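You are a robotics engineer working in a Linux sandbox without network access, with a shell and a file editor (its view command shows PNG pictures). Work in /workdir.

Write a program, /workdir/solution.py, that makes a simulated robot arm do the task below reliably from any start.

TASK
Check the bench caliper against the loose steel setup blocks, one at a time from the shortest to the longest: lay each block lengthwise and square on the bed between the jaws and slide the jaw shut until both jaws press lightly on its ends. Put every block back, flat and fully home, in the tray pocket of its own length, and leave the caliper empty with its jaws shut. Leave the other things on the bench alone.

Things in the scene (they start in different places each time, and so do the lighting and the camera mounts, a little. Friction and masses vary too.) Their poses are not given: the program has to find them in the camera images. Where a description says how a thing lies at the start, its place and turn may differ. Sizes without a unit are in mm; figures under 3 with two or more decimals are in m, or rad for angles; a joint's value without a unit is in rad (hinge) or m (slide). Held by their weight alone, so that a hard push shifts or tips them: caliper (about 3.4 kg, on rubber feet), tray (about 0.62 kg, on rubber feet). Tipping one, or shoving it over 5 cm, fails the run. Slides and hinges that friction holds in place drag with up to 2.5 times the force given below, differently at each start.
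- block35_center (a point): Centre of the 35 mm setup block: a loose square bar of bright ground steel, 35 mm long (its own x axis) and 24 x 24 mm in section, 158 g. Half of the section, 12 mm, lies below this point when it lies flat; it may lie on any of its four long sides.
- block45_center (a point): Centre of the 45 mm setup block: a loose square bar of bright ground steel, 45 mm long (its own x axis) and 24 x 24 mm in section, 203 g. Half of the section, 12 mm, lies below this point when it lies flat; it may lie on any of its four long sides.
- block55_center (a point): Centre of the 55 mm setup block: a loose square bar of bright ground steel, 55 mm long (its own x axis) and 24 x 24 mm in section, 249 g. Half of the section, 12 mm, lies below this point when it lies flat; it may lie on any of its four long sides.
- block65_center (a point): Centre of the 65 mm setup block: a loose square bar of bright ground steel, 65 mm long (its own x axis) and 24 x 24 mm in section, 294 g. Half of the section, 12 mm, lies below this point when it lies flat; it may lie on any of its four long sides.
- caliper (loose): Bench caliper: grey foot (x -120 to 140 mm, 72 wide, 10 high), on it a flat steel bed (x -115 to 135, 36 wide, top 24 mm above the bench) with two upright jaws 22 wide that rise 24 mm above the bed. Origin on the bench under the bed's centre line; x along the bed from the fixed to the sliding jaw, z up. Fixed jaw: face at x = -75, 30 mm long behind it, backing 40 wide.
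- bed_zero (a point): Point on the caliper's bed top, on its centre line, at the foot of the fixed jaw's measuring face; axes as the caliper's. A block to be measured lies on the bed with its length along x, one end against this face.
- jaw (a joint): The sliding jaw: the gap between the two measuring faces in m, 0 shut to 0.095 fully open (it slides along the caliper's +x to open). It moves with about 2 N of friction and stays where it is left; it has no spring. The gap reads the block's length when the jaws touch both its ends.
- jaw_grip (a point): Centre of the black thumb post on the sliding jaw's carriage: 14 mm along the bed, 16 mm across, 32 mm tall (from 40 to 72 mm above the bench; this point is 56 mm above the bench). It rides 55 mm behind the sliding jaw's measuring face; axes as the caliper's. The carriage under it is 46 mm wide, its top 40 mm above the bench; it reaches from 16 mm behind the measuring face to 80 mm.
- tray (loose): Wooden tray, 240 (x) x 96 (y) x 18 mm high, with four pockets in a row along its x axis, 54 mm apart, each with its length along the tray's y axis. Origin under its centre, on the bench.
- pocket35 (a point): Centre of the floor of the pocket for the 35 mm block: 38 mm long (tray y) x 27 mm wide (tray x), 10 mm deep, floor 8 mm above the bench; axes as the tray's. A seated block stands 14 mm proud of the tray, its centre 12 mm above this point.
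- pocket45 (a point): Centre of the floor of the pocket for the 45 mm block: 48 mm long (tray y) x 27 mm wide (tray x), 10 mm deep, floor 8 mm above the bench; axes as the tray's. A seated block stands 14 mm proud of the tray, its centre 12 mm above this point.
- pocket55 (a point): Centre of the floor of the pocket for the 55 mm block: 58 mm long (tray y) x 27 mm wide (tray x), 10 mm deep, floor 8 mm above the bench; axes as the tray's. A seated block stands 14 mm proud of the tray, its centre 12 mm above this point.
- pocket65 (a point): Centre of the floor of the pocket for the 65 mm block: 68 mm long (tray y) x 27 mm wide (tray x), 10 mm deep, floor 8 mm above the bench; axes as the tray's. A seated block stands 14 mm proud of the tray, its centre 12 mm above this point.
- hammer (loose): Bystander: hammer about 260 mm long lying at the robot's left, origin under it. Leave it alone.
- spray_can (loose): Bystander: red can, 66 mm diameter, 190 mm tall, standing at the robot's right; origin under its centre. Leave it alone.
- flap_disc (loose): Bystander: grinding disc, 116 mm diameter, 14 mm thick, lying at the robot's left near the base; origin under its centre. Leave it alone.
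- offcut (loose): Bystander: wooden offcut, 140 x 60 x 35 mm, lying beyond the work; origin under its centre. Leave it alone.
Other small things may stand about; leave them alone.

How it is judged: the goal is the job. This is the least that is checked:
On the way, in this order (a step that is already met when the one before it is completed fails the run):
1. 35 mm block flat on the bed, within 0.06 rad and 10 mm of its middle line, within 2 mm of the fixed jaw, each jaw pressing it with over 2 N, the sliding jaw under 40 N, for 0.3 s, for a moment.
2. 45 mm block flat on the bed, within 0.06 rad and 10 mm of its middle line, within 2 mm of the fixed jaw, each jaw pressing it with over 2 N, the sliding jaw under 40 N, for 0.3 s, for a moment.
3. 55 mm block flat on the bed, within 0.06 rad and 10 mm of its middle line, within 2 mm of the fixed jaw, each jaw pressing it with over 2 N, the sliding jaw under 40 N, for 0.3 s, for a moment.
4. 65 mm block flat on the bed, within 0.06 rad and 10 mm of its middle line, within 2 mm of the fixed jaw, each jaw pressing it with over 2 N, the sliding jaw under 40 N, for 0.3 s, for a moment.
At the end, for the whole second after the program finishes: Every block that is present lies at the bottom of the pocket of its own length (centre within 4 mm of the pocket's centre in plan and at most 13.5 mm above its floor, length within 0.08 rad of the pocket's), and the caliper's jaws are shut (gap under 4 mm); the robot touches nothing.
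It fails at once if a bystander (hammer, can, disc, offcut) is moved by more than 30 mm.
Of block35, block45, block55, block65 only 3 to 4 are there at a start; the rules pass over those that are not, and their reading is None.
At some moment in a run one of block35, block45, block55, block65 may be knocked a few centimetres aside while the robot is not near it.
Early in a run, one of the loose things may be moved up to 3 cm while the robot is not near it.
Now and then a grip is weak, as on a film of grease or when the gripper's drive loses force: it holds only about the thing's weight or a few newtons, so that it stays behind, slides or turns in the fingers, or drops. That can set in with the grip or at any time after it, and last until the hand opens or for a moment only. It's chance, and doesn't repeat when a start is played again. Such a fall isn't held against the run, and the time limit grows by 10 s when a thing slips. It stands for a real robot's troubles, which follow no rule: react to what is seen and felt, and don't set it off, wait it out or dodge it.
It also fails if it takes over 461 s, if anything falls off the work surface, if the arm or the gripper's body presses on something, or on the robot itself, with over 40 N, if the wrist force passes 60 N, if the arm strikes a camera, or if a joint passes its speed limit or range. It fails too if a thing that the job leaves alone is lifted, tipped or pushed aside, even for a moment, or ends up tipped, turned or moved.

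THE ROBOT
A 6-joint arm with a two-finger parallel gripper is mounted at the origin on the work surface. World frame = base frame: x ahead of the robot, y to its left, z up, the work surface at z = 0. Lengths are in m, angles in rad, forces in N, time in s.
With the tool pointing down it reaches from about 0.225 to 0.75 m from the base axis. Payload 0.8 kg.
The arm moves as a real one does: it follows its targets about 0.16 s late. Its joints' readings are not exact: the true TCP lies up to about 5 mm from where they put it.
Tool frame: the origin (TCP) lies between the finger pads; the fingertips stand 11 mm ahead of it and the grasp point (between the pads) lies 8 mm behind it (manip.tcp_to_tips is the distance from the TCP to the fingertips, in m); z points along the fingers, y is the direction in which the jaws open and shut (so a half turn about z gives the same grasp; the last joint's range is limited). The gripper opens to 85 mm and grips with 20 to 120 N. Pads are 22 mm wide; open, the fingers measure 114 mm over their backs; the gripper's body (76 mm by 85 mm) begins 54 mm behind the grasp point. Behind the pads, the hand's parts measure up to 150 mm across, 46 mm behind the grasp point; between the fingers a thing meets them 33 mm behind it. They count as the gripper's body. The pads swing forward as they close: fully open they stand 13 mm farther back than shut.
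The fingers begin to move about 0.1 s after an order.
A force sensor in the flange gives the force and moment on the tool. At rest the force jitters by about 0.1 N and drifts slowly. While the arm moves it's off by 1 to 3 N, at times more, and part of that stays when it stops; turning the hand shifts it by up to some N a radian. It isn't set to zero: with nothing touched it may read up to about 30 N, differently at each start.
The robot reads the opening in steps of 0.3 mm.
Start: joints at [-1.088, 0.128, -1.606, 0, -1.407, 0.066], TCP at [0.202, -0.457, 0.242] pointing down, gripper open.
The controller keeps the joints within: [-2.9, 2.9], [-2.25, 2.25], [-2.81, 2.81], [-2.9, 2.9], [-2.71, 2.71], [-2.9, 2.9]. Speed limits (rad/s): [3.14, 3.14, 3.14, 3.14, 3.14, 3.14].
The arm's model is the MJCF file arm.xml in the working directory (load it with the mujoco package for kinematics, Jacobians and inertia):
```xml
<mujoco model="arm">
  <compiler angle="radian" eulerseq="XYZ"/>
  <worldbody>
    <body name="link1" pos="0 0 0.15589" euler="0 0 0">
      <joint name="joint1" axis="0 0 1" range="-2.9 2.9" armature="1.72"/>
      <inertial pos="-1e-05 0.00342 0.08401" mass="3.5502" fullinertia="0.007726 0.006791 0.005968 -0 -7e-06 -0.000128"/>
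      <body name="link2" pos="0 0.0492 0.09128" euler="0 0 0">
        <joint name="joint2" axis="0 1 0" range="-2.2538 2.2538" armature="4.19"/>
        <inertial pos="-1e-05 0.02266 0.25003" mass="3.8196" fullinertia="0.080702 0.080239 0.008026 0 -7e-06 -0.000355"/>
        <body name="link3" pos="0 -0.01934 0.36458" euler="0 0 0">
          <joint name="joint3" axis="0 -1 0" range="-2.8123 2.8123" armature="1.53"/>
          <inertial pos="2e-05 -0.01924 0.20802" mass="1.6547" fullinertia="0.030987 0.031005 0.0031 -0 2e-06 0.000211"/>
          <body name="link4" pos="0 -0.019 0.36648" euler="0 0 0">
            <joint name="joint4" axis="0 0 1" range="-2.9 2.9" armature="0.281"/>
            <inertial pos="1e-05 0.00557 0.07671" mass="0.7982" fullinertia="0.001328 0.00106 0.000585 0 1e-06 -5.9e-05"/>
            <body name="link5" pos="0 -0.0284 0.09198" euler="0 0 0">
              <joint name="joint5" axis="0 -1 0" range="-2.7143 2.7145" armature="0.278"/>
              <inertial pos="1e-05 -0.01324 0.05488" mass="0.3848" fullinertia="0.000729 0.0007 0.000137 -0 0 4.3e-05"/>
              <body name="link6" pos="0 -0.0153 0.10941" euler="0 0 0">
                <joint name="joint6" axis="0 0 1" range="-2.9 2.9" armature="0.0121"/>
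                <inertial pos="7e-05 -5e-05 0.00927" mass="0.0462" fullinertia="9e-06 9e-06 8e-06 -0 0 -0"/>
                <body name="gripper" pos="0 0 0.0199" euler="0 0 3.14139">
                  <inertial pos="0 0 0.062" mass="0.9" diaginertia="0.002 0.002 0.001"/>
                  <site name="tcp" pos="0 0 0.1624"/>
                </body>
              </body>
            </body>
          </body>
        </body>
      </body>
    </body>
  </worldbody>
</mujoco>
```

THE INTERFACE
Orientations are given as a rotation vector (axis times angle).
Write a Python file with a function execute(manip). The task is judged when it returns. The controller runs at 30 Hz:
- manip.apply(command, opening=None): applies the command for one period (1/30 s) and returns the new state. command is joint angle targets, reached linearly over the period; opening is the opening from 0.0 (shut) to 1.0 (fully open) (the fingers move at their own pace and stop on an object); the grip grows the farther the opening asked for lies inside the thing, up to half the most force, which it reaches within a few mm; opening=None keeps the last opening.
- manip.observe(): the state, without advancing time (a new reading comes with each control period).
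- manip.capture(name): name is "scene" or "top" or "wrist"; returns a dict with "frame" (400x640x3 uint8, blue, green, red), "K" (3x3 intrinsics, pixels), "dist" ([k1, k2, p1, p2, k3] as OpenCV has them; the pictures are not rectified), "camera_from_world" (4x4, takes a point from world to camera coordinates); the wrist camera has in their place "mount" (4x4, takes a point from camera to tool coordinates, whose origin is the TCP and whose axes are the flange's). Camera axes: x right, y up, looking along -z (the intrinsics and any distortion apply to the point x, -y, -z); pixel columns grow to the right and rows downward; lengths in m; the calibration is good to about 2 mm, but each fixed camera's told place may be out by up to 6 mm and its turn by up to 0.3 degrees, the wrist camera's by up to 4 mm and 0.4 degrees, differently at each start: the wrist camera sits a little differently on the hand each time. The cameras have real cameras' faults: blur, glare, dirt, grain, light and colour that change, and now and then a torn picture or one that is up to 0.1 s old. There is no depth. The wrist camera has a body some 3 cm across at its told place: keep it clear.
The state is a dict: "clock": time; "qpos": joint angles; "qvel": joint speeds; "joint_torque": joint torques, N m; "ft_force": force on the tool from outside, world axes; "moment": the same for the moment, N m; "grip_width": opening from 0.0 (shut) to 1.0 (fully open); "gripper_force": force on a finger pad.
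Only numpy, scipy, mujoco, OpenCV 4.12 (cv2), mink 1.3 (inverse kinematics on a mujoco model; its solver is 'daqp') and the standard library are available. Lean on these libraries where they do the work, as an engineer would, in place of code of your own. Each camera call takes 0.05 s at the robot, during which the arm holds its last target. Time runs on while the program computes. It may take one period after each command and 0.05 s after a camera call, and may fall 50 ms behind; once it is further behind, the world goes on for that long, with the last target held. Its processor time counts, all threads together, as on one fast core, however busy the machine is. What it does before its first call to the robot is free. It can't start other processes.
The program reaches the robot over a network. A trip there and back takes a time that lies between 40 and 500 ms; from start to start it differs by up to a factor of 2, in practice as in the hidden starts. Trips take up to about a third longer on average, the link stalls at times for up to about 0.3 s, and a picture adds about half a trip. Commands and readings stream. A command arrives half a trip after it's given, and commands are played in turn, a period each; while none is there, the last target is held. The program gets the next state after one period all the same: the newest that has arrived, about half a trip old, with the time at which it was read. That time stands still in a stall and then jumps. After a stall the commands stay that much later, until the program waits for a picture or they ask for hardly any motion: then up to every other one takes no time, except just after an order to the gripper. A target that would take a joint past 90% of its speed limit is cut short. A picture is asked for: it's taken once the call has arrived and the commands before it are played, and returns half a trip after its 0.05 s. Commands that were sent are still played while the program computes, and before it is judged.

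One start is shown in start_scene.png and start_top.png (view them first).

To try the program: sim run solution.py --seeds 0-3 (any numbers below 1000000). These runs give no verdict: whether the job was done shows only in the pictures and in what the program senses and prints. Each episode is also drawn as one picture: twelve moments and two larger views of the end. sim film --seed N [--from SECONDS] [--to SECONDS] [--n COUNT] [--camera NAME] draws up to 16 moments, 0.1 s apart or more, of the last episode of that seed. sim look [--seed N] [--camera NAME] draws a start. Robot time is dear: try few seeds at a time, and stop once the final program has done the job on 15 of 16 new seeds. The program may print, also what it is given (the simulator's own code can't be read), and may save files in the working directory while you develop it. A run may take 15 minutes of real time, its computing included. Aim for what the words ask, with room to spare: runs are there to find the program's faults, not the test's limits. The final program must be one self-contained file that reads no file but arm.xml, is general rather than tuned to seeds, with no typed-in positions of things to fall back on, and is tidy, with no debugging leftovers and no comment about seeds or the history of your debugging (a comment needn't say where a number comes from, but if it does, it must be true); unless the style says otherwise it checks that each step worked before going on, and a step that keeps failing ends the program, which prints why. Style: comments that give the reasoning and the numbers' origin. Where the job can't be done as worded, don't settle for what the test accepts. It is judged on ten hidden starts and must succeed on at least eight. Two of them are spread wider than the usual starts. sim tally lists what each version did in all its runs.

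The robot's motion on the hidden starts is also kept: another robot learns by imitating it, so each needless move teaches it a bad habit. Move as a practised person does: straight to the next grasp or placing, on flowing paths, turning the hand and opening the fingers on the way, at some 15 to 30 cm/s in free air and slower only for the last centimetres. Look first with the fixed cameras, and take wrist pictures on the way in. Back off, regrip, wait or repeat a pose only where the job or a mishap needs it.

```bash
cd /workdir; ls -la; sim --help; cat arm.xml | head -5; nproc; python -V
```

View /workdir/start_scene.png

View /workdir/start_top.png

```text
total 544
drwxr-xr-x  3 agent agent   4096 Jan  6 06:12 .
drwxr-xr-x 23 root  root    4096 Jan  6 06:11 ..
-rw-r--r--  1 agent agent   2066 Jan  1  1970 arm.xml
drwxr-xr-x  2 agent agent   4096 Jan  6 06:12 pics
-rw-r--r--  1 agent agent 219940 Jan  1  1970 start_scene.png
-rw-r--r--  1 agent agent 318284 Jan  1  1970 start_top.png
usage: sim [-h] {run,look,film,tally} ...

positional arguments:
  {run,look,film,tally}

options:
  -h, --help            show this help message and exit
<mujoco model="arm">
  <compiler angle="radian" eulerseq="XYZ"/>
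  <worldbody>
    <body name="link1" pos="0 0 0.15589" euler="0 0 0">
      <joint name="joint1" axis="0 0 1" range="-2.9 2.9" armature="1.72"/>
4
Python 3.13.15
```

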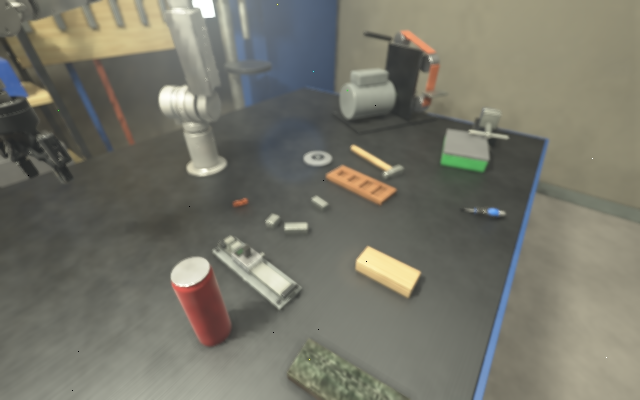

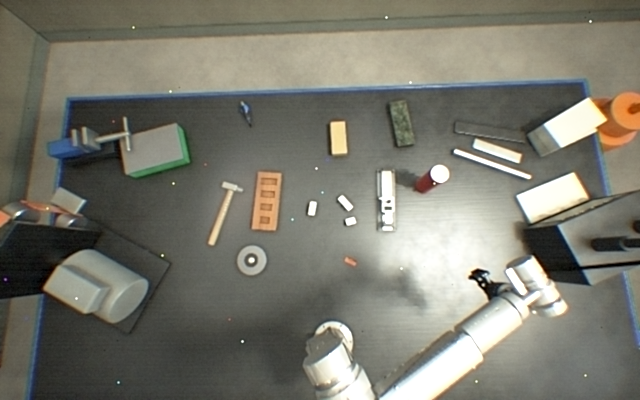

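```bash
cd /workdir; for c in run look film tally; do sim $c --help; done; ls pics; sim tally; pip list 2>/dev/null
```

```text
usage: sim run [-h] [--seeds SEEDS] [--film] program

positional arguments:
  program

options:
  -h, --help     show this help message and exit
  --seeds SEEDS
  --film
usage: sim look [-h] [--seed SEED] [--camera CAMERA]

options:
  -h, --help       show this help message and exit
  --seed SEED
  --camera CAMERA
usage: sim film [-h] [--seed SEED] [--from START] [--to STOP] [--n N]
                [--camera CAMERA]

options:
  -h, --help       show this help message and exit
  --seed SEED
  --from START
  --to STOP
  --n N
  --camera CAMERA
usage: sim tally [-h] [program]

positional arguments:
  program

options:
  -h, --help  show this help message and exit
no runs yet
```

```bash
cd /workdir; for s in 0 1 2 3 4 5; do sim look --seed $s; done; sim look --seed 0 --camera wrist; sim look --seed 0 --camera top; sim look --seed 0 --camera foo; ls -la pics; python -c "import matplotlib"
```

```text
picture: /workdir/pics/look_1.png
picture: /workdir/pics/look_2.png
picture: /workdir/pics/look_3.png
picture: /workdir/pics/look_4.png
picture: /workdir/pics/look_5.png
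picture: /workdir/pics/look_6.png
picture: /workdir/pics/look_7.png
picture: /workdir/pics/look_8.png
total 2724
drwxr-xr-x 2 agent agent   4096 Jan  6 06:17 .
drwxr-xr-x 3 agent agent   4096 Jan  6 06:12 ..
-rw-r--r-- 1 agent agent 539517 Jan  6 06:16 look_1.png
-rw-r--r-- 1 agent agent 271973 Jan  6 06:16 look_2.png
-rw-r--r-- 1 agent agent 237203 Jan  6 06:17 look_3.png
-rw-r--r-- 1 agent agent 244971 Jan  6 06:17 look_4.png
-rw-r--r-- 1 agent agent 238043 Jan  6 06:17 look_5.png
-rw-r--r-- 1 agent agent 589813 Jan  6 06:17 look_6.png
-rw-r--r-- 1 agent agent 358356 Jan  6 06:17 look_7.png
-rw-r--r-- 1 agent agent 290093 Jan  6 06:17 look_8.png
refused: cameras: scene, top, wrist
Traceback (most recent call last):
  File "<string>", line 1, in <module>
    import matplotlib
ModuleNotFoundError: No module named 'matplotlib'
```

```bash
cd /workdir; python -c "
import cv2,numpy as np
I=[cv2.imread(f'pics/look_{i}.png') for i in range(1,9)]
print([i.shape for i in I])
I=[cv2.resize(i,(640,400)) for i in I]
cv2.imwrite('m.png',np.vstack([np.hstack(I[i:i+2]) for i in range(0,8,2)]))"
```

View /workdir/m.png

```text
[(400, 640, 3), (400, 640, 3), (400, 640, 3), (400, 640, 3), (400, 640, 3), (400, 640, 3), (400, 640, 3), (400, 640, 3)]
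```

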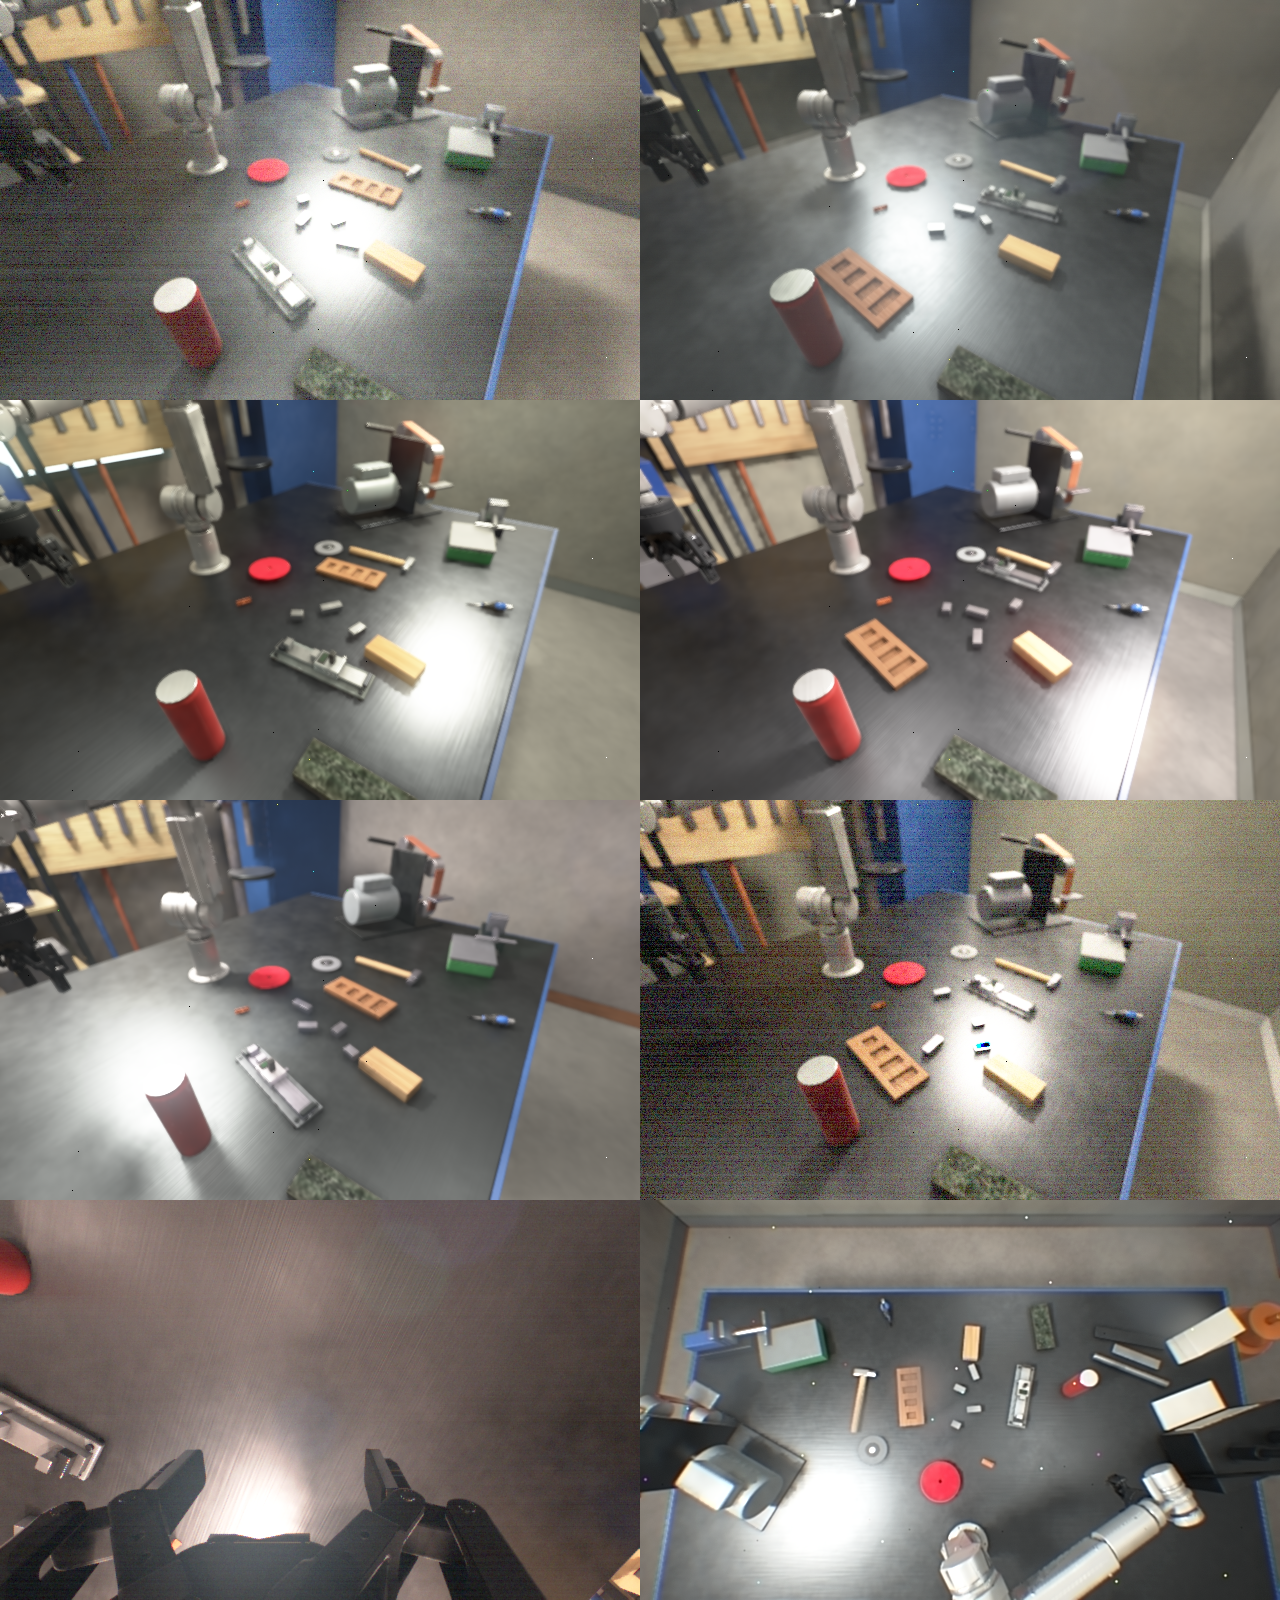

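```bash
cd /workdir; mkdir -p dev data looks; cat > dev/probe0.py <<'E'
import numpy as np, pickle, time, os
def execute(manip):
    np.set_printoptions(precision=4,suppress=True)
    print([a for a in dir(manip) if not a.startswith('_')], manip.tcp_to_tips)
    print(manip.observe())
    for n in ['top','scene','wrist']:
        c=manip.capture(n)
        print(n,{k:v for k,v in c.items() if k!='frame'}, manip.observe()['clock'])
    print(os.getcwd())
E
time sim run dev/probe0.py --seeds 0
time (for s in $(seq 1 12); do f=$(sim look --seed $s --camera top | cut -d' ' -f2); cp $f looks/top_$s.png; done)
python -c "
import cv2,numpy as np
I=[cv2.resize(cv2.imread(f'looks/top_{i}.png')[90:320,170:490],None,fx=2,fy=2,interpolation=cv2.INTER_CUBIC) for i in range(1,13)]
cv2.imwrite('m.png',np.vstack([np.hstack(I[i:i+3]) for i in range(0,12,3)]))"
```

View /workdir/m.png

```text
seed 0: ran (2.85 s)
  peaks (forces smoothed over 0.04 s; joint_speed as a share of its limit): {'wrist_N': 0.02, 'joint_speed': 0.0}
  printed:
    ['MotionError', 'apply', 'capture', 'observe', 'tcp_to_tips'] 0.011
    {'clock': 0.0, 'qpos': array([-1.0883,  0.1282, -1.6073,  0.0001, -1.407 ,  0.0659]), 'qvel': array([ 0.001 , -0.0008, -0.002 , -0.0006, -0.0018,  0.0001]), 'joint_torque': array([  0.0134, -17.6095,  12.6881,  -0.525 ,  -0.0266,   0.0069]), 'ft_force': array([  6.2948,  11.8809, -19.8867]), 'moment': array([ 0.3727, -0.026 ,  0.1034]), 'gripper_force': 0.0, 'grip_width': 1.0001405152224825}
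    top {'K': array([[291.4111,   0.    , 320.6222],
           [  0.    , 291.2333, 203.5889],
           [  0.    ,   0.    ,   1.    ]]), 'dist': array([0., 0., 0., 0., 0.]), 'camera_from_world': array([[-0.0073, -1.    ,  0.0018,  0.0286],
           [ 0.9847, -0.0069,  0.1739, -0.5356],
           [-0.1739,  0.003 ,  0.9848, -1.1123],
           [ 0.    ,  0.    ,  0.    ,  1.    ]])} 0.35
    scene {'K': array([[280.5926,   0.    , 319.5   ],
           [  0.    , 280.5926, 199.5   ],
           [  0.    ,   0.    ,   1.    ]]), 'dist': array([ 0.003 , -0.0001,  0.    ,  0.    ,  0.    ]), 'camera_from_world': array([[ 0.7987,  0.6018,  0.0015, -0.4396],
           [-0.3646,  0.482 ,  0.7967,  0.1251],
           [ 0.4787, -0.6369,  0.6044, -1.1094],
           [ 0.    ,  0.    ,  0.    ,  1.    ]])} 0.9
    wrist {'K': array([[268.5133,   0.    , 319.5   ],
           [  0.    , 268.5133, 199.5   ],
           [  0.    ,   0.    ,   1.    ]]), 'dist': array([0., 0., 0., 0., 0.]), 'mount': array([[-0.0002,  0.9602,  0.2795,  0.0721],
           [ 1.    ,  0.0004, -0.0007,  0.0204],
           [-0.0008,  0.2795, -0.9602, -0.1319],
           [ 0.    ,  0.    ,  0.    ,  1.    ]])} 1.4083
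    /workdir
1 run

real	0m10.260s
user	0m0.041s
sys	0m0.019s

real	0m42.630s
user	0m0.677s
sys	0m0.304s
```

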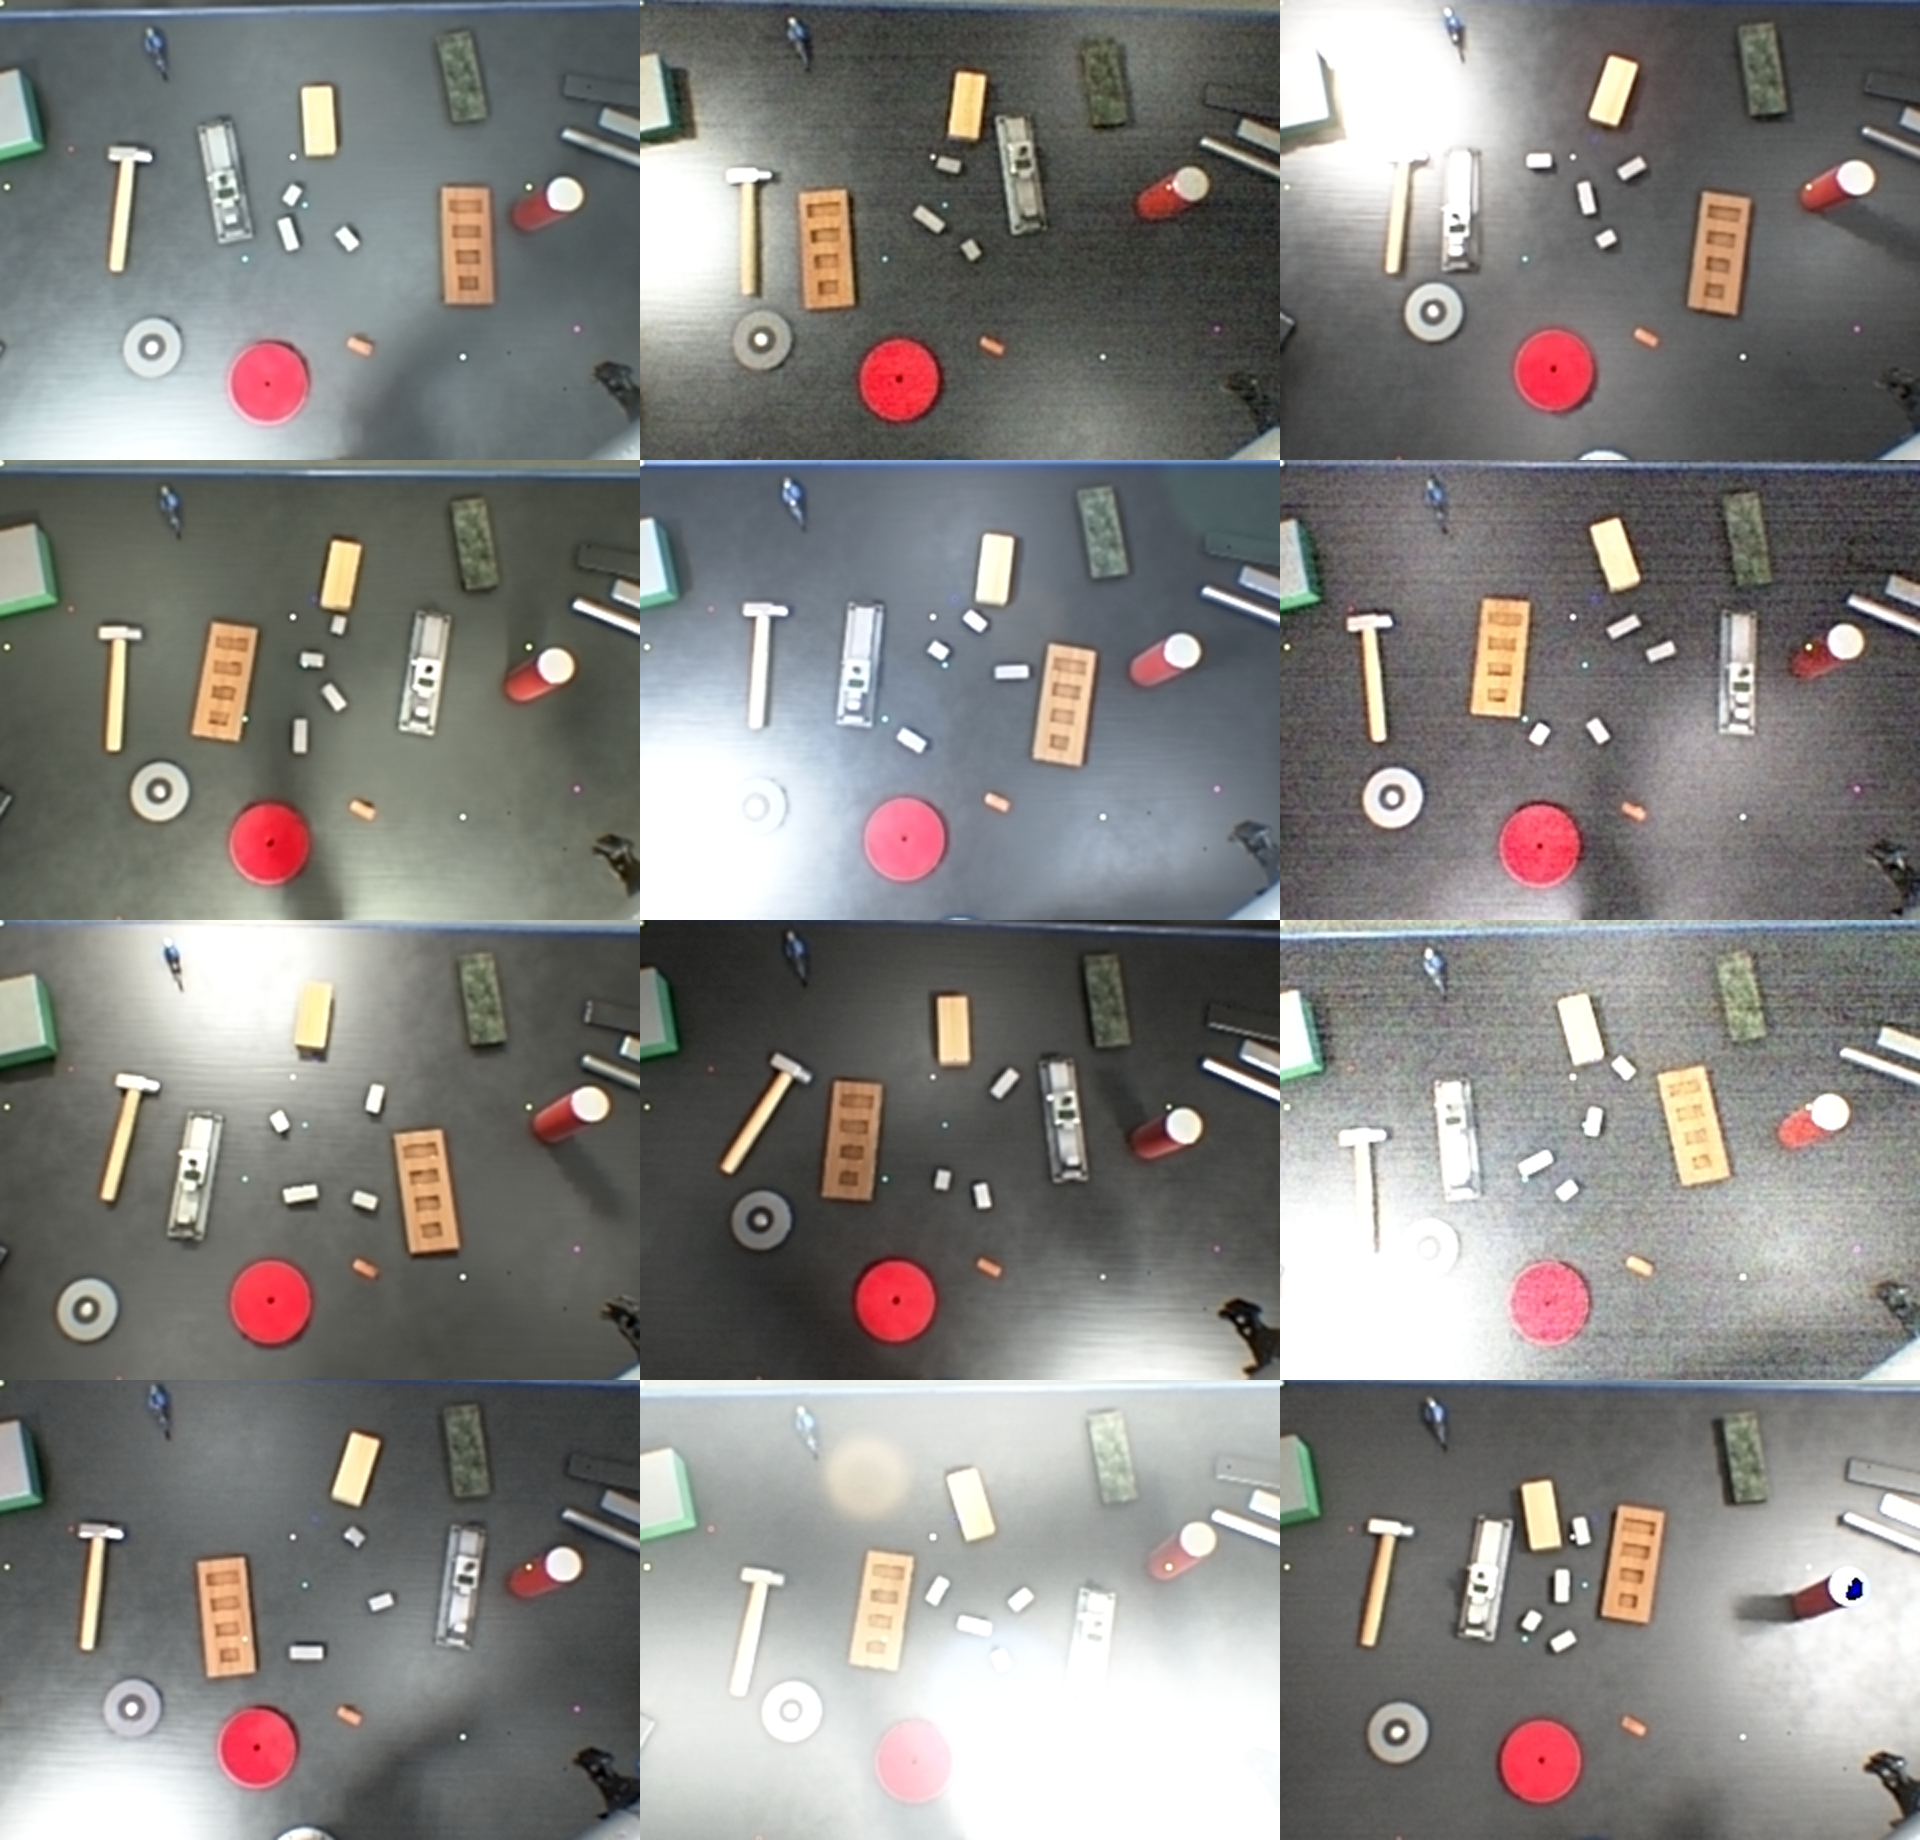

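```bash
cd /workdir; cat > dev/survey.py <<'E'
import numpy as np, pickle, time, os, mujoco
from scipy.spatial.transform import Rotation as Rot
m=mujoco.MjModel.from_xml_path('arm.xml'); d=mujoco.MjData(m)
def fk(q):
    d.qpos[:]=q; mujoco.mj_kinematics(m,d); mujoco.mj_comPos(m,d)
    T=np.eye(4); T[:3,:3]=d.site_xmat[0].reshape(3,3); T[:3,3]=d.site_xpos[0]; return T
def ik(p,yaw,q):
    c,s=np.cos(yaw),np.sin(yaw); R=np.array([[c,s,0],[s,-c,0],[0,0,-1]]); q=q.copy()
    for i in range(6):
        T=fk(q); J=np.zeros((6,6)); mujoco.mj_jacSite(m,d,J[:3],J[3:],0)
        q+=np.linalg.solve(J,np.r_[p-T[:3,3],Rot.from_matrix(R@T[:3,:3].T).as_rotvec()])
    return q
def execute(manip):
    np.set_printoptions(precision=4,suppress=True)
    out=[];log=[]
    def cap(n):
        c=manip.capture(n); s=manip.observe(); c=dict(c); c.update(name=n,state=s,T=fk(s['qpos'])); out.append(c)
    for n in ['top','scene','top','scene']: cap(n)
    q=manip.observe()['qpos']; T=fk(q); print(T)
    cur=np.r_[T[:3,3],np.arctan2(T[1,0],T[0,0])]
    y0=0 if abs(cur[3])<1.57 else np.pi*np.sign(cur[3])
    for g,op in [([.36,-.17,.24,y0],1),([.42,-.19,.13,y0],.55),([.42,0,.12,y0+.6],.55),([.42,0,.22,y0],.28),([.42,.19,.13,y0],0)]:
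        g=np.array(g); n=int(30*max(1,np.linalg.norm((g-cur)[:3])/.18))
        for i in range(1,n+12):
            u=min(1,i/n); x=cur+(g-cur)*(10*u**3-15*u**4+6*u**5); q=ik(x[:3],x[3],q); log.append((q,op,manip.apply(q,op)))
        cur=g; cap('wrist')
    k=int(abs(out[0]['camera_from_world'][0,3])*1e7)
    print(k,out[-1]['mount'],out[-1]['K'],[round(c['state']['clock'],2) for c in out])
    pickle.dump((out,log),open(f'data/sv_{k}.pkl','wb'))
E
time sim run dev/survey.py --seeds 8-12; ls data
```

```text
seed 8: ran (15.12 s)
  peaks (forces smoothed over 0.04 s; joint_speed as a share of its limit): {'wrist_N': 0.83, 'joint_speed': 0.32}
  printed:
    [[ 0.4048 -0.9144 -0.0003  0.2023]
     [-0.9144 -0.4048  0.0009 -0.4569]
     [-0.0009 -0.0001 -1.      0.2419]
     [ 0.      0.      0.      1.    ]]
    44157 [[-0.0002  0.9602  0.2795  0.0721]
     [ 1.      0.0004 -0.0007  0.0204]
     [-0.0008  0.2795 -0.9602 -0.1319]
     [ 0.      0.      0.      1.    ]] [[268.5133   0.     319.5   ]
     [  0.     268.5133 199.5   ]
     [  0.       0.       1.    ]] [0.43, 1.11, 1.79, 2.62, 5.4, 7.39, 9.42, 11.41, 13.62]
seed 9: ran (14.94 s)
  peaks (forces smoothed over 0.04 s; joint_speed as a share of its limit): {'wrist_N': 0.84, 'joint_speed': 0.32}
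  printed:
    [[ 0.4048 -0.9144 -0.0003  0.2023]
     [-0.9144 -0.4048  0.0009 -0.4569]
     [-0.0009 -0.0001 -1.      0.2419]
     [ 0.      0.      0.      1.    ]]
    467007 [[-0.0002  0.9602  0.2795  0.0721]
     [ 1.      0.0004 -0.0007  0.0204]
     [-0.0008  0.2795 -0.9602 -0.1319]
     [ 0.      0.      0.      1.    ]] [[268.5133   0.     319.5   ]
     [  0.     268.5133 199.5   ]
     [  0.       0.       1.    ]] [0.44, 1.07, 1.73, 2.37, 5.15, 7.18, 9.19, 11.24, 13.46]
seed 10: ran (12.91 s)
  peaks (forces smoothed over 0.04 s; joint_speed as a share of its limit): {'wrist_N': 0.87, 'joint_speed': 0.32}
  printed:
    [[ 0.4048 -0.9144 -0.0003  0.2023]
     [-0.9144 -0.4048  0.0009 -0.4569]
     [-0.0009 -0.0001 -1.      0.2419]
     [ 0.      0.      0.      1.    ]]
    85467 [[-0.0002  0.9602  0.2795  0.0721]
     [ 1.      0.0004 -0.0007  0.0204]
     [-0.0008  0.2795 -0.9602 -0.1319]
     [ 0.      0.      0.      1.    ]] [[268.5133   0.     319.5   ]
     [  0.     268.5133 199.5   ]
     [  0.       0.       1.    ]] [0.28, 0.68, 1.16, 1.56, 4.13, 5.98, 7.78, 9.57, 11.49]
seed 11: ran (12.97 s)
  peaks (forces smoothed over 0.04 s; joint_speed as a share of its limit): {'wrist_N': 0.82, 'joint_speed': 0.31}
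  printed:
    [[ 0.4048 -0.9144 -0.0003  0.2023]
     [-0.9144 -0.4048  0.0009 -0.4569]
     [-0.0009 -0.0001 -1.      0.2419]
     [ 0.      0.      0.      1.    ]]
    506246 [[-0.0002  0.9602  0.2795  0.0721]
     [ 1.      0.0004 -0.0007  0.0204]
     [-0.0008  0.2795 -0.9602 -0.1319]
     [ 0.      0.      0.      1.    ]] [[268.5133   0.     319.5   ]
     [  0.     268.5133 199.5   ]
     [  0.       0.       1.    ]] [0.28, 0.72, 1.14, 1.57, 4.15, 5.94, 7.78, 9.57, 11.55]
seed 12: ran (13.02 s)
  peaks (forces smoothed over 0.04 s; joint_speed as a share of its limit): {'wrist_N': 1.53, 'joint_speed': 0.32}
  printed:
    [[ 0.4048 -0.9144 -0.0003  0.2023]
     [-0.9144 -0.4048  0.0009 -0.4569]
     [-0.0009 -0.0001 -1.      0.2419]
     [ 0.      0.      0.      1.    ]]
    256084 [[-0.0002  0.9602  0.2795  0.0721]
     [ 1.      0.0004 -0.0007  0.0204]
     [-0.0008  0.2795 -0.9602 -0.1319]
     [ 0.      0.      0.      1.    ]] [[268.5133   0.     319.5   ]
     [  0.     268.5133 199.5   ]
     [  0.       0.       1.    ]] [0.28, 0.72, 1.13, 1.57, 4.17, 5.97, 7.83, 9.65, 11.58]
seed 8 drawn, picture: /workdir/pics/film_6_8.png
seed 9 drawn, picture: /workdir/pics/film_6_9.png
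seed 10 drawn, picture: /workdir/pics/film_6_10.png
seed 11 drawn, picture: /workdir/pics/film_6_11.png
seed 12 drawn, picture: /workdir/pics/film_6_12.png
5 run
sv_256084.pkl
sv_44157.pkl
sv_467007.pkl
sv_506246.pkl
sv_85467.pkl

real	1m11.017s
user	0m0.038s
sys	0m0.016s
```

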